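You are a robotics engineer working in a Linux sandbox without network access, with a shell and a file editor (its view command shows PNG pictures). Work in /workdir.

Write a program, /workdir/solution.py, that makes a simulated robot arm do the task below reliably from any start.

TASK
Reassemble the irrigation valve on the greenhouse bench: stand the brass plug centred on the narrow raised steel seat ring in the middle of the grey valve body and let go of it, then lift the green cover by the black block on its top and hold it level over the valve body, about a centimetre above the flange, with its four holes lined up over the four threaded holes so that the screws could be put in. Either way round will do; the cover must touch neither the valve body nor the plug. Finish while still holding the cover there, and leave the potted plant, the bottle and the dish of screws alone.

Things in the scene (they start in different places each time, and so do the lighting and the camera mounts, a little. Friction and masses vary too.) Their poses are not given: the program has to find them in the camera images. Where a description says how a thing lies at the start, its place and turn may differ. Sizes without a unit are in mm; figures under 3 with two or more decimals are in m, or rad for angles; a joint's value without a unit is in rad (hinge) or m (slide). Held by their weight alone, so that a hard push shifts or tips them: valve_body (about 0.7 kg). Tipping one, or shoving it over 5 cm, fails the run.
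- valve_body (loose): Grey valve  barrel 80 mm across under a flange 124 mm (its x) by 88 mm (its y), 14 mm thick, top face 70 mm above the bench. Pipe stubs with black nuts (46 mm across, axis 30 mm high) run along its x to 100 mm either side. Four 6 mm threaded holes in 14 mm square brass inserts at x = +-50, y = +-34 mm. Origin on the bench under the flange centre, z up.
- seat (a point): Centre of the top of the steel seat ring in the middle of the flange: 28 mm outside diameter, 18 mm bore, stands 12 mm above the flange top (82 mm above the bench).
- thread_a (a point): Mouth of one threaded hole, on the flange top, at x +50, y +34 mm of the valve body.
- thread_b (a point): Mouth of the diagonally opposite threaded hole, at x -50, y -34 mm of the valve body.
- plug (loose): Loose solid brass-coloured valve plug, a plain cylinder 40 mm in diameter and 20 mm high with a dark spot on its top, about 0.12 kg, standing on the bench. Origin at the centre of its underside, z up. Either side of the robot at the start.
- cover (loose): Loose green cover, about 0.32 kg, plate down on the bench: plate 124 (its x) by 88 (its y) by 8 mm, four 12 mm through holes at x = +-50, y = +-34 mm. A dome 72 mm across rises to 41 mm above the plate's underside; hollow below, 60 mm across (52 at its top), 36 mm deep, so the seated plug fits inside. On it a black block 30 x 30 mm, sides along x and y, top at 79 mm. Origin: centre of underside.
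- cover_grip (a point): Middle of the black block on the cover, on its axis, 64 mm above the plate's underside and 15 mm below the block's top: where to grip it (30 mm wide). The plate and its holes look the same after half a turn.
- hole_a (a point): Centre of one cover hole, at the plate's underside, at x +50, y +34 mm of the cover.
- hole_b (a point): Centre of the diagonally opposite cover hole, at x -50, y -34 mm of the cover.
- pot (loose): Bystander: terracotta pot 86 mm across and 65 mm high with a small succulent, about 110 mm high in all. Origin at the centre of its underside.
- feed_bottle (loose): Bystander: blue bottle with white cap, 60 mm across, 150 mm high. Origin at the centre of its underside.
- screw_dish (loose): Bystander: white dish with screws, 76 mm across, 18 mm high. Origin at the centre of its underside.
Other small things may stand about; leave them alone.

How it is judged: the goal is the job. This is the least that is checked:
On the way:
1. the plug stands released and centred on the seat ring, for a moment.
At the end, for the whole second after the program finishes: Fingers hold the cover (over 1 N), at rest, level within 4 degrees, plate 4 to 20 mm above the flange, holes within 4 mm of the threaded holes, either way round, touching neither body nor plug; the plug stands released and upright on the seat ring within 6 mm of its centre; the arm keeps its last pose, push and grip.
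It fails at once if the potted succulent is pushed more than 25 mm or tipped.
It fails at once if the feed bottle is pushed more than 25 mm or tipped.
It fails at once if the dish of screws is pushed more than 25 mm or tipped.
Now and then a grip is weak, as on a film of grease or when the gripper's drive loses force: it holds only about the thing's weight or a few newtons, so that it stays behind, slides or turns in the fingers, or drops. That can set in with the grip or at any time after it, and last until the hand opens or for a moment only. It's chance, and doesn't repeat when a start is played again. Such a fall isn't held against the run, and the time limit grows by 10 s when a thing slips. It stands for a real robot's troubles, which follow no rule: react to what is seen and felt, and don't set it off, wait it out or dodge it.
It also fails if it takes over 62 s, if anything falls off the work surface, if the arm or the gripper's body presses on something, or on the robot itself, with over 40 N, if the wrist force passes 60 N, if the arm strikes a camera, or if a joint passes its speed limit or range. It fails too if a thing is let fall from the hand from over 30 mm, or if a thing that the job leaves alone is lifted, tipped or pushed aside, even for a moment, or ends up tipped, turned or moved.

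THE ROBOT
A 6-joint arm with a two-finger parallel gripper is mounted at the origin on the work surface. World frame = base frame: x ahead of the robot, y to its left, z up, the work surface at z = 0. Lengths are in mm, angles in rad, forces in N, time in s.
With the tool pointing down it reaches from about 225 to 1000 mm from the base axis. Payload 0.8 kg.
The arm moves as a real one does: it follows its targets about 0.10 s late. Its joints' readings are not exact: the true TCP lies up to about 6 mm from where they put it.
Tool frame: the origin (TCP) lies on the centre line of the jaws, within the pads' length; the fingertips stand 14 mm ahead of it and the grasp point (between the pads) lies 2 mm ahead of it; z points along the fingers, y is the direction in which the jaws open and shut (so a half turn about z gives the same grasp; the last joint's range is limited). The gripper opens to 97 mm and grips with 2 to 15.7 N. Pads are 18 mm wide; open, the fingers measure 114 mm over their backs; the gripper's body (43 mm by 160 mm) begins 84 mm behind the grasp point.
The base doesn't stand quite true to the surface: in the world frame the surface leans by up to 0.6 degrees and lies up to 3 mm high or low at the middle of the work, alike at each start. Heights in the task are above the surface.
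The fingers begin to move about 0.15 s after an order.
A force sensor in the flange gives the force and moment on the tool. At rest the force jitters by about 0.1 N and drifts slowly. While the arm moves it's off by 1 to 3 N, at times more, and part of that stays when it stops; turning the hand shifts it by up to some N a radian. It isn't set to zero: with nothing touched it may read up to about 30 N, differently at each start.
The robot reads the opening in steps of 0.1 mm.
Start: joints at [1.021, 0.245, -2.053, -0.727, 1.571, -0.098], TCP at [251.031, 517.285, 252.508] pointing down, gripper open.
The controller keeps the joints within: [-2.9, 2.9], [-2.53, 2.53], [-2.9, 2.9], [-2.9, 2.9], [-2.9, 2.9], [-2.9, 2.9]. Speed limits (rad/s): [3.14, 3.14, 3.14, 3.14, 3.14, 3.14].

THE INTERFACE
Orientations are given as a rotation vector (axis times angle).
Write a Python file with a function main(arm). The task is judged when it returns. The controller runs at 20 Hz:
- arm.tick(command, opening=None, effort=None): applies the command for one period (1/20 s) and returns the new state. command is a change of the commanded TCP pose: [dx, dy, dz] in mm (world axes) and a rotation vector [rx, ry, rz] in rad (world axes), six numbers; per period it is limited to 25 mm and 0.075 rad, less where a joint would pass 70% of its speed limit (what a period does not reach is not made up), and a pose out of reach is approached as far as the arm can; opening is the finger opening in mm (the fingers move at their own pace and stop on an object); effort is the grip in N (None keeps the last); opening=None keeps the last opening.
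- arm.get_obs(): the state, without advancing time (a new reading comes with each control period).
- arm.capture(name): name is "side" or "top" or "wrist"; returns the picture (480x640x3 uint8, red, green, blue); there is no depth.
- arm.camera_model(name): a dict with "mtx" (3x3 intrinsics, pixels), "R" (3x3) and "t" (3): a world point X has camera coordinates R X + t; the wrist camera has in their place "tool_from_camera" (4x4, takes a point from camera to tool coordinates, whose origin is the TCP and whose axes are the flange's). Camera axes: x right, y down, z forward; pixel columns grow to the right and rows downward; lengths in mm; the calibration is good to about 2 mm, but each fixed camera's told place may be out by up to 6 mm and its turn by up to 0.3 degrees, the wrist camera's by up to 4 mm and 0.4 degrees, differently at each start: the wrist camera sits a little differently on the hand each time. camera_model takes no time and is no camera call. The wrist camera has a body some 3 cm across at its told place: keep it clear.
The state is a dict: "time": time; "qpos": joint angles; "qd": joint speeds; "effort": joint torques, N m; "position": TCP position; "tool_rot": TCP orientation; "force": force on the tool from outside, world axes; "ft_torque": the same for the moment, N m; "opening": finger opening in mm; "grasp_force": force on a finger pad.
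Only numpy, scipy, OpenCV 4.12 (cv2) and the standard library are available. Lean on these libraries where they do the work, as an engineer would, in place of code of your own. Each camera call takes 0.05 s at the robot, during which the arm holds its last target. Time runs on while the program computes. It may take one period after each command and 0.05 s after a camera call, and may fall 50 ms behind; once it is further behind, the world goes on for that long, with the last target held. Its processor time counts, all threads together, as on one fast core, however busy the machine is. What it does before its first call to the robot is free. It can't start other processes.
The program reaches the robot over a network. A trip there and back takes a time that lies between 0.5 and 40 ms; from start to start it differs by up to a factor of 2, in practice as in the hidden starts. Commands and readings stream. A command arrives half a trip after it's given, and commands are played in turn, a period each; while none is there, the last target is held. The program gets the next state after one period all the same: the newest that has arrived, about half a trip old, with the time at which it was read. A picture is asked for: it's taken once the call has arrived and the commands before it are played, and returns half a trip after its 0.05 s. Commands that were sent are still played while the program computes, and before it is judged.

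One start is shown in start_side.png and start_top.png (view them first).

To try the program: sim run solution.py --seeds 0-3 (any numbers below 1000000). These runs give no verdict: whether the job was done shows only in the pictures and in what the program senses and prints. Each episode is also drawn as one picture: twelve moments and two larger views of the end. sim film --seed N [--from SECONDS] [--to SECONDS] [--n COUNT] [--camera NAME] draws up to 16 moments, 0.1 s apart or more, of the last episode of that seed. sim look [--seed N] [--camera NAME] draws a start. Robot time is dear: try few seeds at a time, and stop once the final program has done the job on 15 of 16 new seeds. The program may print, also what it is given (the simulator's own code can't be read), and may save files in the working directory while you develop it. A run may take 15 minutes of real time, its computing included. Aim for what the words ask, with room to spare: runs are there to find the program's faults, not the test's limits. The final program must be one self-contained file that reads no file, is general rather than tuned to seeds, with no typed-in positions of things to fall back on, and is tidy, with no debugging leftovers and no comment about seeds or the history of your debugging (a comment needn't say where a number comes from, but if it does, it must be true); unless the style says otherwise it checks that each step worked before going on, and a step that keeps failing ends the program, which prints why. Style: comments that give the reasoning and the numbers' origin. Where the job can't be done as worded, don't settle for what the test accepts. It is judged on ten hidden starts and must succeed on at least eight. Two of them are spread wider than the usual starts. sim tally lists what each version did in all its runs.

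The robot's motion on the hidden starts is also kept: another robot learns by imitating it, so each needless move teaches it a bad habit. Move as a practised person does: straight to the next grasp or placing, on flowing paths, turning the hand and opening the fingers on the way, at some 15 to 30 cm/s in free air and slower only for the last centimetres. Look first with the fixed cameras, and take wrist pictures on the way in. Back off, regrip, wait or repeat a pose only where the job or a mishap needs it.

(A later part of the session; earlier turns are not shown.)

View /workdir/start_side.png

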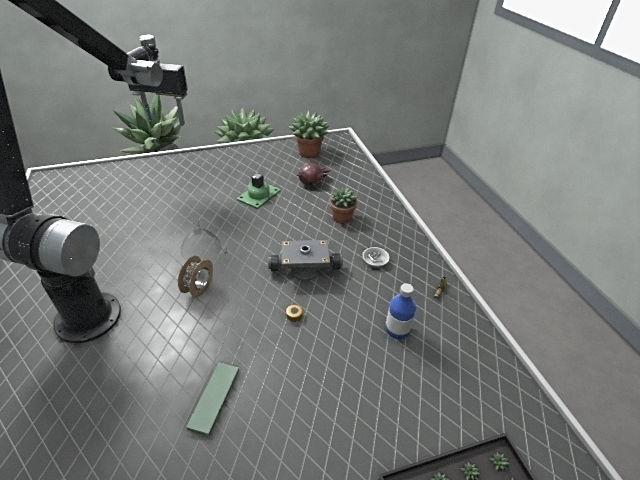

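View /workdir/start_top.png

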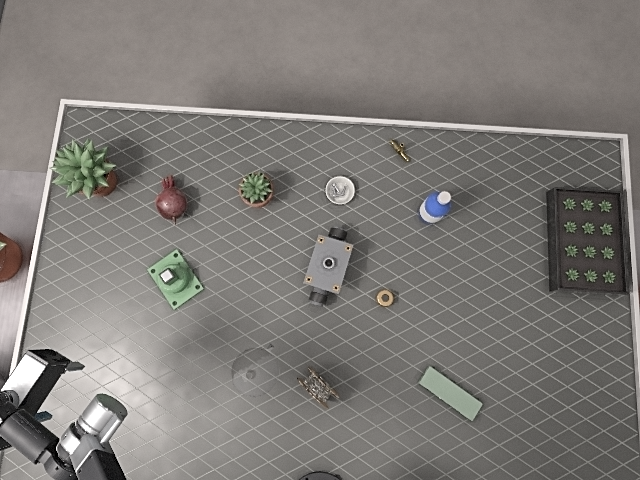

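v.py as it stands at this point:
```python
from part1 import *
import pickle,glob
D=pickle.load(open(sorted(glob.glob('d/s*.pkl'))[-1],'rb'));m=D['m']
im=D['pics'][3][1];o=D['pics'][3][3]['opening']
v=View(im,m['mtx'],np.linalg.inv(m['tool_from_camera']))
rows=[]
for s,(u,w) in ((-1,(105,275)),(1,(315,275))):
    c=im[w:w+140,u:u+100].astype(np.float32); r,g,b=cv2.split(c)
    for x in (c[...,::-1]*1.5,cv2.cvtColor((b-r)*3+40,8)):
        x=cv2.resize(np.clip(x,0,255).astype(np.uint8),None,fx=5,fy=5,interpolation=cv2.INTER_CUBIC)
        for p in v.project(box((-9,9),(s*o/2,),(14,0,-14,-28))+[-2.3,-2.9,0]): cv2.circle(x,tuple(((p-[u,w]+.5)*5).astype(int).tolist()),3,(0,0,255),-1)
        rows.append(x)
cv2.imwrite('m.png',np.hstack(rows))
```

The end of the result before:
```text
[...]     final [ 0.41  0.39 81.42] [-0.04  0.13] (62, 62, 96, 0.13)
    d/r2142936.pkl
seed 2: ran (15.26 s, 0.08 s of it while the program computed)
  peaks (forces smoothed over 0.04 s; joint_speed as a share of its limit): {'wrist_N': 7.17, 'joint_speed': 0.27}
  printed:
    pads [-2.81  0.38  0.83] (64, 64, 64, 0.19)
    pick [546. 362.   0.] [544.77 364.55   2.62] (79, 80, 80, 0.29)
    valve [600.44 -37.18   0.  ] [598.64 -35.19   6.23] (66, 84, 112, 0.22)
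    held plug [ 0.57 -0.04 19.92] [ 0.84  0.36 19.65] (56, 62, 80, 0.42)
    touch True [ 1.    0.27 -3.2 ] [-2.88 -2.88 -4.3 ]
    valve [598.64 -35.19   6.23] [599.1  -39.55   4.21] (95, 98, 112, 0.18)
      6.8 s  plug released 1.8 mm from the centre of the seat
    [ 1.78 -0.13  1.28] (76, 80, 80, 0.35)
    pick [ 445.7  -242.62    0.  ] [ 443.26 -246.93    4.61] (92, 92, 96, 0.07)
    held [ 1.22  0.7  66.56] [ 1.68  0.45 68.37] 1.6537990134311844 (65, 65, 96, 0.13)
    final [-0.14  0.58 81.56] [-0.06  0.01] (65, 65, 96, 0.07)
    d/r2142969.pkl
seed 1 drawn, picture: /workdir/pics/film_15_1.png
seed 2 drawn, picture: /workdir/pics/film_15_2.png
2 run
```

```bash
cd /workdir; cat > v.py <<'E'
import pickle,sys,cv2,numpy as np
rows=[]
for f in sys.argv[1:]:
    D=pickle.load(open(f,'rb'))
    I=[p[1][90:400,170:440,::-1] for p in D['pics'][2:-3] if p[0]=='wrist'][:7]
    I+=[np.zeros_like(I[0])]*(7-len(I))
    rows.append(np.hstack(I))
cv2.imwrite('m.png',np.vstack(rows))
cv2.imwrite('m2.png',np.vstack([cv2.resize(pickle.load(open(f,'rb'))['pics'][-3][1][90:210,190:410,::-1],None,fx=5,fy=5,interpolation=cv2.INTER_CUBIC) for f in sys.argv[1:]]))
E
python3 v.py d/r2142936.pkl d/r2142969.pkl; cat > tr.py <<'E'
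import pickle,sys,numpy as np
np.set_printoptions(precision=1,suppress=True,linewidth=200)
D=pickle.load(open(sys.argv[1],'rb'));a,b=float(sys.argv[2]),float(sys.argv[3])
c=D['log'][0][2]['position'].copy()
for d,op,o in D['log']:
    c=c+d[:3]
    if a<=o['time']<=b: print('%.2f'%o['time'],c,o['position']-c,o['force'],op,'%.1f %.1f'%(o['opening'],o['grasp_force']))
E
python3 tr.py d/r2142936.pkl 1.8 6.3
```

View /workdir/m.png

View /workdir/m2.png

```text
1.81 [368.  292.   71.2] [ 2.1  1.8 14.5] [-1.7 -5.6 -2.1] 64.0 64.0 0.0
1.94 [368.6 291.7  69.1] [0.8 1.6 5.6] [-0.4 -6.  -2.7] 64.0 64.0 0.0
1.99 [370.3 290.9  67.2] [-0.9  2.5  6.5] [-1.5 -6.1 -2.1] 64.0 64.0 0.0
2.04 [372.7 289.7  64.8] [-2.7  3.4  7.8] [-1.6 -5.9 -1.8] 64.0 64.0 0.0
2.09 [375.1 288.6  61.1] [-4.2  3.6  9.5] [-1.2 -6.2 -2.4] 64.0 64.0 0.0
2.14 [376.8 287.7  56.3] [-5.   2.8 11.3] [-1.5 -5.1 -2.2] 64.0 64.0 0.0
2.19 [377.4 287.4  50.7] [-4.5  1.4 13. ] [-0.7 -5.5 -2.3] 64.0 64.0 0.0
2.24 [377.4 287.4  44.6] [-3.6 -0.1 14.1] [-0.3 -6.1 -2.3] 64.0 64.0 0.0
2.29 [377.4 287.4  38.5] [-2.8 -0.9 14.6] [-0.3 -6.  -1.5] 64.0 64.0 0.0
2.34 [377.4 287.4  32.9] [-2.4 -1.2 14.2] [-1.3 -5.9 -1.9] 64.0 64.0 0.0
2.39 [377.4 287.4  28.1] [-2.4 -1.4 12.8] [-0.8 -6.1 -1.6] 64.0 64.0 0.0
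2.44 [377.4 287.4  24.4] [-2.5 -1.5 10.5] [-1.8 -6.6 -2.3] 64.0 64.0 0.0
2.49 [377.4 287.4  22. ] [-2.8 -1.7  7.6] [-1.2 -5.9 -2.5] 64.0 64.0 0.0
2.54 [377.4 287.4  20.7] [-2.7 -1.6  4.8] [-1.5 -6.1 -2.5] 64.0 64.0 0.0
2.59 [377.4 287.4  20.2] [-2.3 -1.4  2.3] [-1.2 -5.8 -2.7] 64.0 64.0 0.0
2.64 [377.4 287.4  20.2] [-1.8 -1.1  0.7] [-1.1 -6.2 -2.2] 0.0 64.0 0.0
2.69 [377.4 287.4  20.2] [-1.2 -0.8  0.2] [-1.4 -6.6 -2.4] 0.0 64.0 0.0
2.74 [377.4 287.4  20.2] [-0.7 -0.5  0.3] [-1.6 -6.9 -2.3] 0.0 64.0 0.0
2.79 [377.4 287.4  20.2] [-0.4 -0.2  0.5] [-1.5 -6.4 -2.4] 0.0 63.0 0.0
2.84 [377.4 287.4  20.2] [-0.1 -0.1  0.5] [-1.5 -6.3 -2.4] 0.0 58.0 0.0
2.89 [377.4 287.4  20.2] [-0.  -0.   0.6] [-1.7 -6.6 -2.3] 0.0 51.5 0.0
2.94 [377.4 287.4  20.2] [0.1 0.  0.6] [-2.  -6.5 -2.4] 0.0 44.4 0.0
2.99 [377.4 287.4  20.2] [0.1 0.  0.6] [-1.9 -6.7 -2.5] 0.0 38.6 15.0
3.04 [377.4 287.4  21. ] [ 0.1  0.  -0.2] [-1.9 -6.6 -2.8] 0.0 38.6 15.0
3.09 [377.4 287.4  23.2] [ 0.2  0.  -2.4] [-1.8 -6.3 -2.5] 0.0 38.6 15.0
3.14 [377.4 287.4  27.5] [ 0.1  0.  -6.7] [-1.6 -6.5 -2.4] 0.0 38.6 15.0
3.19 [377.4 287.4  34. ] [ -0.5  -0.4 -12.9] [-1.4 -6.8 -5.2] 0.0 38.6 15.0
3.24 [377.4 287.4  42.7] [ -0.9  -0.6 -19.1] [-1.5 -6.  -5.7] 0.0 38.6 15.0
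3.29 [377.4 287.4  53.4] [ -0.6  -0.4 -24.2] [-0.7 -5.7 -5.6] 0.0 38.6 15.0
3.34 [377.4 287.4  65.6] [ -0.3  -0.2 -28.4] [-1.9 -6.5 -5.6] 0.0 38.6 15.0
3.39 [378.1 286.9  78.6] [ -0.8   0.3 -31.4] [-0.8 -7.1 -4.9] 0.0 38.6 15.0
3.44 [380.  285.6  91.6] [ -3.    1.5 -32.9] [-0.8 -6.9 -3.1] 0.0 38.6 15.0
3.49 [383.6 283.1 104.6] [ -6.7   3.6 -33.5] [-1.7 -7.  -5.6] 0.0 38.6 15.0
3.54 [389.1 279.2 116.8] [-10.8   6.5 -32.6] [-3.4 -6.5 -5.5] 0.0 38.6 15.0
3.59 [396.5 274.  127.5] [-15.    9.8 -30.2] [-2.  -6.1 -5.7] 0.0 38.6 15.0
3.64 [405.5 267.6 136.2] [-19.1  13.1 -26.2] [-1.  -6.2 -5.6] 0.0 38.6 15.0
3.69 [415.9 260.3 142.7] [-22.5  16.  -21. ] [-2.9 -6.5 -4.6] 0.0 38.6 15.0
3.74 [426.8 252.6 147. ] [-24.8  18.2 -15.4] [-0.9 -5.8 -3.4] 0.0 38.6 15.0
3.79 [437.8 244.8 149.2] [-25.8  19.3  -9.9] [-0.9 -5.8 -3.2] 0.0 38.6 15.0
3.84 [448.8 237.1 150. ] [-26.1  19.7  -5.3] [-2.  -5.7 -3.6] 0.0 38.6 15.0
3.89 [459.8 229.4 150. ] [-26.1  19.8  -2. ] [-2.1 -6.4 -4.5] 0.0 38.6 15.0
3.94 [470.8 221.6 150. ] [-26.   19.8   1. ] [-3.1 -6.9 -6.1] 0.0 38.6 15.0
3.99 [481.8 213.9 150. ] [-25.7  19.8   3.1] [-3.1 -6.1 -3.8] 0.0 38.6 15.0
4.04 [492.8 206.2 150. ] [-25.7  19.8   3.7] [-1.9 -5.4 -3.7] 0.0 38.6 15.0
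4.09 [503.8 198.4 150. ] [-25.8  19.7   3.7] [-1.7 -6.3 -4.2] 0.0 38.6 15.0
4.14 [514.7 190.7 150. ] [-25.9  19.6   3.6] [-1.4 -5.4 -3.2] 0.0 38.6 15.0
4.19 [525.1 183.4 149.5] [-25.3  19.1   4. ] [-2.6 -7.  -4. ] 0.0 38.6 15.0
4.24 [534.1 177.  147.9] [-23.4  17.8   5.5] [-1.8 -6.6 -4.2] 0.0 38.6 15.0
4.29 [541.6 171.8 145.5] [-20.3  15.8   7.6] [-1.2 -6.4 -3.3] 0.0 38.6 15.0
4.34 [547.  167.9 142.6] [-16.1  13.    9.5] [-1.2 -6.9 -3. ] 0.0 38.6 15.0
4.39 [550.6 165.4 139.4] [-11.6   9.9  10.6] [-1.6 -6.9 -2.1] 0.0 38.6 15.0
4.44 [552.5 164.1 136.5] [-7.5  6.6 10.3] [-1.3 -7.1 -2.8] 0.0 38.6 15.0
4.49 [553.2 163.6 134.1] [-4.5  3.7  8.5] [-1.5 -6.  -3.4] 0.0 38.6 15.0
4.62 [553.9 163.1 132.2] [-1.8  0.8  2.3] [-1.3 -6.8 -3.9] 0.0 38.6 15.0
4.67 [555.7 161.9 130.8] [-3.3  2.   3. ] [-1.9 -6.8 -3.6] 0.0 38.6 15.0
4.72 [558.3 160.2 129.2] [-5.   3.4  3.9] [-2.  -6.4 -3.2] 0.0 38.6 15.0
4.78 [560.8 158.5 126.9] [-5.9  4.3  5.3] [-2.1 -6.2 -3. ] 0.0 38.6 15.0
4.83 [562.6 157.3 123.7] [-5.3  4.2  7. ] [-1.9 -5.9 -3.7] 0.0 38.6 15.0
4.88 [563.3 156.8 120.1] [-3.3  3.1  8.7] [-1.5 -6.3 -3. ] 0.0 38.6 15.0
4.92 [563.3 156.8 116.4] [-1.   1.8  9.6] [-2.  -6.5 -3.8] 0.0 38.6 15.0
4.97 [563.3 156.8 113.3] [0.2 0.9 9.2] [-1.8 -7.  -2.9] 0.0 38.6 15.0
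5.03 [563.3 156.8 110.9] [0.8 0.5 7.9] [-1.9 -6.8 -3.5] 0.0 38.6 15.0
5.08 [563.3 156.8 108.9] [1.4 0.5 6.7] [-2.2 -6.3 -3.7] 0.0 38.6 15.0
5.12 [563.3 156.8 107.3] [1.9 0.5 5.8] [-1.5 -6.7 -3.2] 0.0 38.6 15.0
5.17 [563.3 156.8 106.2] [2.3 0.6 4.9] [-2.  -6.7 -3.4] 0.0 38.6 15.0
5.22 [563.3 156.8 105.5] [2.7 0.7 4.2] [-1.7 -6.1 -3.5] 0.0 38.6 15.0
5.28 [563.3 156.8 104.7] [3.  0.7 4. ] [-1.5 -6.5 -3.4] 0.0 38.6 15.0
5.33 [563.3 156.8 104. ] [3.2 0.8 4.1] [-2.1 -6.5 -3.1] 0.0 38.6 15.0
5.38 [563.3 156.8 103.2] [3.  0.7 4.1] [-2.  -6.7 -3.9] 0.0 38.6 15.0
5.42 [563.3 156.8 102.5] [2.5 0.6 3.9] [-1.8 -6.7 -3.8] 0.0 38.6 15.0
5.47 [563.3 156.8 101.7] [2.3 0.6 4. ] [-3.3 -6.8  3. ] 0.0 38.6 15.0
5.53 [563.3 156.8 103.7] [2.8 0.7 2. ] [-3.1 -7.   5.5] 64.0 38.6 15.0
5.58 [563.3 156.8 105.8] [ 3.   0.7 -0. ] [-3.3 -6.9  5.3] 64.0 38.6 15.0
5.62 [563.3 156.8 105.8] [ 3.   0.7 -0. ] [-3.2 -6.7  5.3] 64.0 38.6 15.0
5.67 [563.3 156.8 105.8] [ 2.5  0.7 -0.4] [-0.9 -6.  -1.4] 64.0 39.6 0.0
5.72 [563.3 156.8 105.8] [ 1.3  0.4 -1.3] [-1.9 -6.3 -2.5] 64.0 44.5 0.0
5.78 [563.3 156.8 105.8] [ 1.   0.4 -1.5] [-1.9 -6.1 -2.2] 64.0 51.1 0.0
5.83 [563.3 156.8 105.8] [ 0.7  0.3 -1.7] [-1.6 -6.8 -2.1] 64.0 58.1 0.0
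5.96 [563.3 156.8 106.5] [ 0.1  0.2 -2.8] [-1.8 -6.4 -2.5] 64.0 63.6 0.0
6.01 [563.3 156.8 108.7] [ 0.   0.3 -4.6] [-1.9 -6.4 -2.5] 64.0 63.8 0.0
6.06 [563.3 156.8 112.9] [-0.2  0.3 -7.7] [-1.4 -6.8 -2.6] 64.0 63.9 0.0
6.11 [563.3 156.8 118.5] [ -0.6   0.2 -11.4] [-1.8 -5.9 -3.2] 64.0 63.9 0.0
6.16 [563.2 156.  124.9] [ -1.3   0.9 -14.6] [-1.1 -6.3 -3.7] 64.0 64.0 0.0
6.21 [562.8 153.6 131.3] [ -1.9   3.1 -16.3] [-1.9 -6.  -2.7] 64.0 64.0 0.0
6.26 [562.1 149.1 136.9] [ -2.1   6.8 -16. ] [-1.7 -5.4 -2.6] 64.0 64.0 0.0
```

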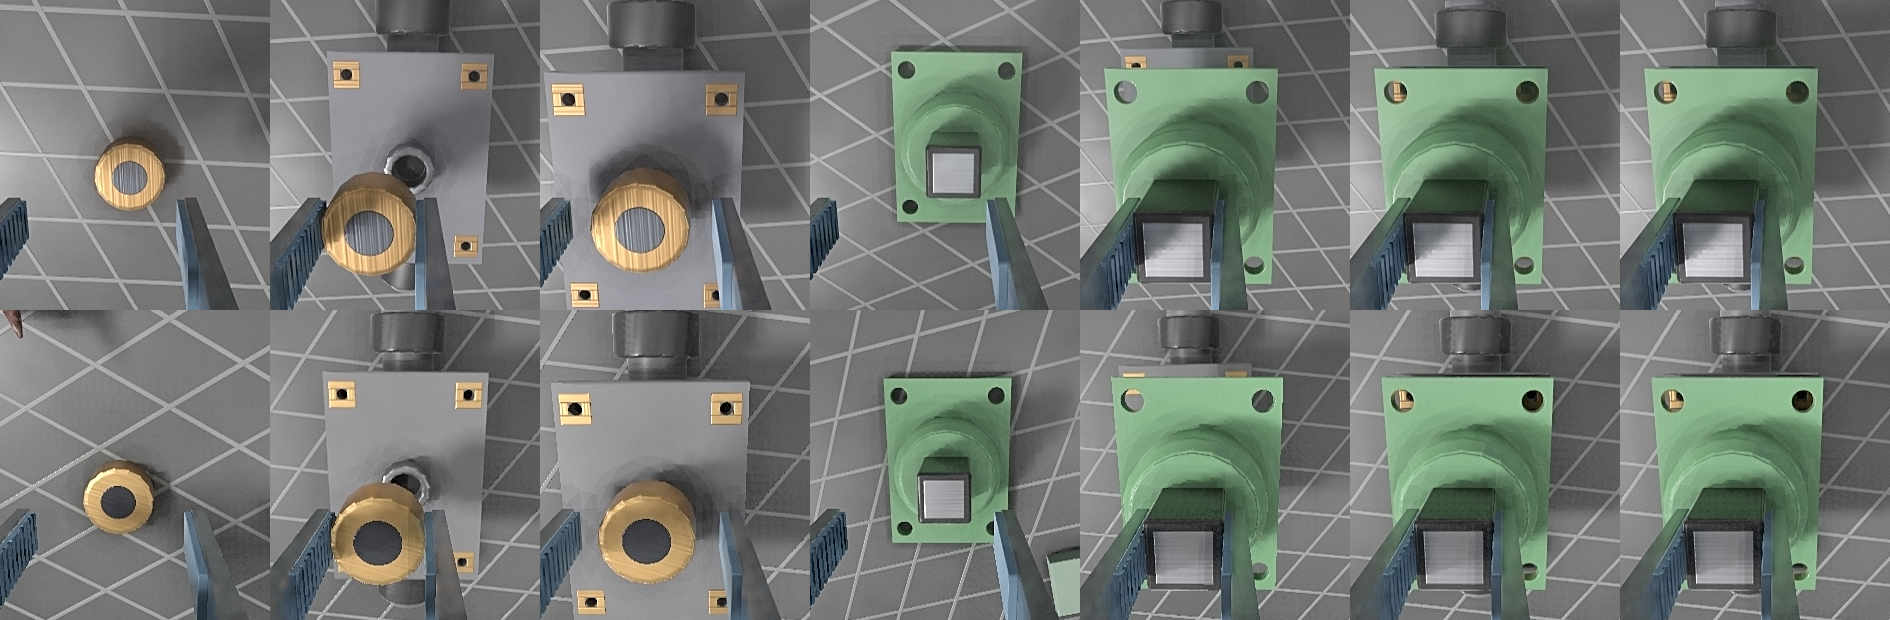

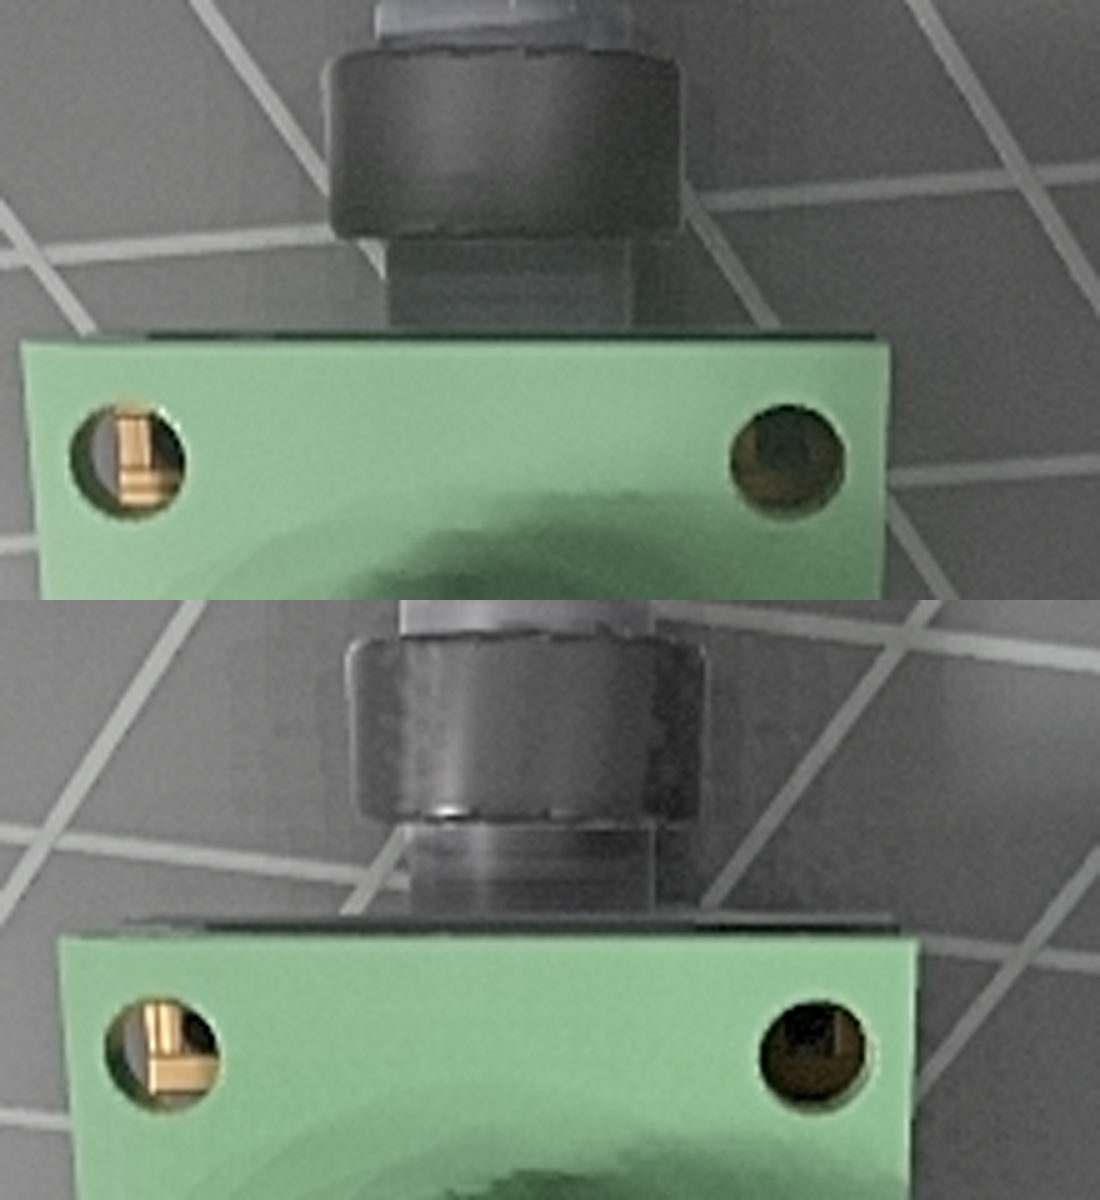

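```bash
cd /workdir; python3 tr.py d/r2142969.pkl 5.0 7.0; python3 tr.py d/r2142969.pkl 12.2 15.3;  python3 - <<'E'
import pickle,numpy as np
np.set_printoptions(precision=4,suppress=True,linewidth=200)
D=pickle.load(open('d/r2142969.pkl','rb'))
for n,im,a,b in D['pics']: print(n,a['time'],b['time'],a['position'],b['position'],a['tool_rot'],b['tool_rot'])
E
```

```text
5.01 [591.8  25.2 150. ] [-4.3 37.7 -0. ] [ -2.1  -3.7 -11.2] 0.0 38.6 15.0
5.06 [593.7  11.3 150. ] [-4.9 37.7 -0. ] [ -2.5  -2.8 -10.5] 0.0 38.6 15.0
5.11 [595.5  -1.7 149.5] [-5.8 36.9  0.5] [ -1.7  -4.1 -11.2] 0.0 38.6 15.0
5.16 [597.1 -13.2 147.9] [-6.5 34.8  2.2] [ -3.1  -3.3 -10.1] 0.0 38.6 15.0
5.21 [598.4 -22.5 145.5] [-6.1 31.1  5.4] [ -2.3  -3.7 -10.7] 0.0 38.6 15.0
5.26 [599.4 -29.4 142.6] [-5.3 26.3  8.1] [-1.4 -2.8 -8.6] 0.0 38.6 15.0
5.31 [600.  -33.9 139.4] [-4.7 20.8  9.5] [ -2.5  -2.5 -11.1] 0.0 38.6 15.0
5.36 [600.3 -36.3 136.5] [-3.7 15.2 10. ] [-2.3 -2.8 -9.8] 0.0 38.6 15.0
5.41 [600.4 -37.2 134.1] [-2.6  9.9  9.1] [-2.9 -2.1 -9.5] 0.0 38.6 15.0
5.53 [600.1 -37.5 132.2] [-1.2  3.4  3.3] [-2.9 -2.8 -9.8] 0.0 38.6 15.0
5.58 [599.4 -38.  130.8] [-0.2  3.1  3.5] [-3.1 -2.2 -9.1] 0.0 38.6 15.0
5.63 [598.6 -38.7 129.1] [1.1 3.  4.5] [-2.6 -2.7 -9.3] 0.0 38.6 15.0
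5.68 [597.9 -39.2 126.5] [2.4 2.7 6.3] [-2.1 -3.1 -9.6] 0.0 38.6 15.0
5.73 [597.5 -39.5 123.2] [3.5 2.1 8.8] [-2.1 -3.1 -9.2] 0.0 38.6 15.0
5.78 [597.5 -39.5 119.6] [ 4.4  1.1 11.1] [-2.3 -2.6 -8.5] 0.0 38.6 15.0
5.83 [597.5 -39.5 116.2] [ 4.6  0.4 11.9] [-2.  -2.7 -8.7] 0.0 38.6 15.0
5.88 [597.5 -39.5 113.7] [ 3.9  0.1 10.6] [-1.6 -4.  -9.3] 0.0 38.6 15.0
5.93 [597.5 -39.5 111.6] [2.8 0.1 8.5] [ -2.7  -4.2 -10.1] 0.0 38.6 15.0
5.98 [597.5 -39.5 109.9] [1.9 0.2 6.4] [-2.2 -3.  -9.7] 0.0 38.6 15.0
6.03 [597.5 -39.5 108.9] [1.3 0.3 4.5] [-2.7 -2.4 -9.1] 0.0 38.6 15.0
6.08 [597.5 -39.5 108.1] [0.9 0.3 3.2] [-2.7 -3.1 -9.7] 0.0 38.6 15.0
6.13 [597.5 -39.5 107.4] [0.7 0.3 2.5] [-2.2 -3.  -9.6] 0.0 38.6 15.0
6.18 [597.5 -39.5 106.6] [0.7 0.3 2.4] [-2.3 -2.7 -9.5] 0.0 38.6 15.0
6.23 [597.5 -39.5 105.9] [0.7 0.3 2.6] [-2.  -3.1 -9.5] 0.0 38.6 15.0
6.28 [597.5 -39.5 105.1] [0.7 0.3 2.7] [-2.2 -3.2 -9.6] 0.0 38.6 15.0
6.33 [597.5 -39.5 104.4] [1.  0.3 3.2] [-2.9 -2.9 -4.3] 0.0 38.6 15.0
6.38 [597.5 -39.5 105.9] [1.5 0.2 1.6] [-3.8 -2.7 -1.6] 64.0 38.6 15.0
6.43 [597.5 -39.5 107.5] [ 1.6  0.2 -0. ] [-3.5 -2.9 -1.3] 64.0 38.6 15.0
6.48 [597.5 -39.5 107.5] [ 1.6  0.2 -0. ] [-3.6 -2.8 -1.2] 64.0 38.6 15.0
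6.53 [597.5 -39.5 107.5] [ 1.4  0.2 -0.3] [-0.7 -3.4 -7.7] 64.0 39.5 0.0
6.58 [597.5 -39.5 107.5] [ 0.7  0.3 -0.8] [-1.9 -3.1 -8.6] 64.0 44.5 0.0
6.63 [597.5 -39.5 107.5] [ 0.5  0.4 -1. ] [-2.3 -2.9 -8.4] 64.0 51.1 0.0
6.68 [597.5 -39.5 107.5] [ 0.3  0.4 -1.1] [-2.3 -2.8 -8.6] 64.0 58.1 0.0
6.81 [597.5 -39.5 108.3] [ 0.1  0.4 -2. ] [-1.8 -3.3 -8.2] 64.0 63.6 0.0
6.86 [597.5 -39.5 110.4] [-0.   0.4 -4.2] [-1.9 -2.8 -8.1] 64.0 63.8 0.0
6.91 [597.5 -39.5 114.3] [-0.4  0.5 -8.1] [-2.2 -2.8 -8.5] 64.0 63.9 0.0
6.96 [597.5 -39.5 119.7] [ -1.    0.6 -12.1] [-1.8 -2.6 -8.8] 64.0 63.9 0.0
12.22 [597.4 -38.9 153.6] [0.5 0.1 0.7] [ -2.   -3.1 -12.1] 0.0 29.9 15.0
12.27 [597.4 -38.9 153.6] [0.6 0.3 0.8] [ -1.9  -3.1 -12.2] 0.0 29.9 15.0
12.32 [597.4 -38.9 153.6] [0.6 0.5 0.8] [ -2.4  -3.1 -12.4] 0.0 29.9 15.0
12.37 [597.4 -38.9 153.6] [0.6 0.6 0.8] [ -2.3  -3.  -12.6] 0.0 29.9 15.0
12.42 [597.4 -38.9 153.6] [0.6 0.6 0.8] [ -2.   -3.  -12.5] 0.0 29.9 15.0
12.47 [597.4 -38.9 153.6] [0.6 0.6 0.8] [ -2.1  -3.3 -12.5] 0.0 29.9 15.0
12.52 [597.4 -38.9 153.6] [0.6 0.6 0.8] [ -2.2  -3.1 -12.5] 0.0 29.9 15.0
12.57 [597.4 -38.9 153.6] [0.6 0.6 0.8] [ -1.7  -3.3 -12.6] 0.0 29.9 15.0
12.62 [597.4 -38.9 153.6] [0.3 0.6 0.6] [ -1.9  -3.2 -12.4] 0.0 29.9 15.0
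12.67 [597.4 -38.9 153.6] [0.1 0.7 0.4] [ -2.5  -3.4 -12.6] 0.0 29.9 15.0
12.88 [597.4 -38.9 153.6] [-0.   0.7  0.3] [ -2.2  -3.4 -12.4] None 29.9 15.0
12.93 [597.4 -38.9 153.6] [-0.   0.7  0.3] [ -2.2  -3.2 -12.2] None 29.9 15.0
12.97 [597.4 -38.9 153.6] [-0.   0.7  0.3] [ -2.5  -3.2 -12.1] None 29.9 15.0
13.03 [597.4 -38.9 153.6] [-0.   0.7  0.3] [ -2.1  -3.3 -12. ] None 29.9 15.0
13.07 [597.4 -38.9 153.6] [-0.   0.7  0.3] [ -2.1  -3.5 -11.9] None 29.9 15.0
13.12 [597.4 -38.9 153.6] [-0.   0.7  0.3] [ -2.1  -3.  -12.2] None 29.9 15.0
13.18 [597.4 -38.9 153.6] [-0.   0.7  0.3] [ -2.2  -3.3 -12.2] None 29.9 15.0
13.22 [597.4 -38.9 153.6] [-0.   0.7  0.3] [ -2.2  -3.2 -12.3] None 29.9 15.0
13.28 [597.4 -38.9 153.6] [-0.   0.7  0.3] [ -2.1  -3.1 -12. ] None 29.9 15.0
13.32 [597.4 -38.9 153.6] [-0.   0.7  0.3] [ -2.2  -3.5 -12.3] None 29.9 15.0
13.38 [597.4 -38.9 153.6] [-0.   0.7  0.3] [ -2.1  -3.2 -12.4] None 29.9 15.0
13.43 [597.4 -38.9 153.6] [-0.   0.7  0.3] [ -2.2  -3.3 -12.2] None 29.9 15.0
13.47 [597.4 -38.9 153.6] [-0.   0.7  0.3] [ -1.9  -3.3 -12.5] None 29.9 15.0
13.53 [597.4 -38.9 153.6] [-0.   0.7  0.3] [ -2.1  -3.4 -12.2] None 29.9 15.0
13.57 [597.4 -38.9 153.6] [-0.   0.7  0.3] [ -2.2  -3.3 -12.4] None 29.9 15.0
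13.62 [597.4 -38.9 153.6] [-0.   0.7  0.3] [ -2.2  -3.2 -12.2] None 29.9 15.0
13.68 [597.4 -38.9 153.6] [-0.   0.7  0.3] [ -2.2  -3.3 -12.1] None 29.9 15.0
13.72 [597.4 -38.9 153.6] [-0.   0.7  0.3] [ -2.2  -3.3 -12.4] None 29.9 15.0
wrist 0.0 0.0667 [250.7849 516.887  251.7438] [250.7894 516.8824 251.7383] [ 2.6618  1.6669 -0.0029] [ 2.6618  1.6669 -0.0029]
top 0.0667 0.1417 [250.7894 516.8824 251.7383] [250.7842 516.8813 251.7432] [ 2.6618  1.6669 -0.0029] [ 2.6618  1.6669 -0.0029]
wrist 2.075 2.1583 [549.1194 364.0688  85.664 ] [548.1543 363.5337  76.5988] [-3.1375  0.0224 -0.0113] [-3.139   0.0227 -0.0071]
wrist 5.4083 5.4833 [597.8361 -27.2495 143.2146] [598.7962 -32.5809 138.0042] [ 3.0772 -0.6255  0.004 ] [ 3.0754 -0.6335  0.0016]
wrist 6.6833 6.7583 [597.8501 -39.1042 106.4633] [597.6946 -39.0921 106.3475] [ 3.0739 -0.6454  0.0014] [ 3.0739 -0.6454  0.0002]
wrist 8.2583 8.3333 [ 450.1688 -239.7286  141.8308] [ 447.4199 -242.6743  137.2826] [ 2.911  -1.1725  0.0178] [ 2.9081 -1.1807  0.0149]
wrist 11.1833 11.2667 [585.31   -49.8319 194.726 ] [591.5496 -42.846  195.2797] [-3.0649  0.6706  0.0076] [-3.0682  0.6528  0.0043]
wrist 12.6667 12.75 [597.4957 -38.2526 153.9865] [597.3939 -38.2386 153.9103] [-3.0668  0.637   0.0182] [-3.0668  0.637   0.0185]
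wrist 12.75 12.825 [597.3939 -38.2386 153.9103] [597.3952 -38.2366 153.9061] [-3.0668  0.637   0.0185] [-3.0668  0.637   0.0185]
wrist 13.725 13.8 [597.3981 -38.2298 153.9177] [597.3913 -38.2372 153.9064] [-3.0668  0.637   0.0185] [-3.0668  0.637   0.0185]
side 13.8 13.875 [597.3913 -38.2372 153.9064] [597.3908 -38.2365 153.9098] [-3.0668  0.637   0.0185] [-3.0668  0.637   0.0185]
top 13.875 13.95 [597.3908 -38.2365 153.9098] [597.3944 -38.2316 153.9131] [-3.0668  0.637   0.0185] [-3.0668  0.637   0.0185]
```

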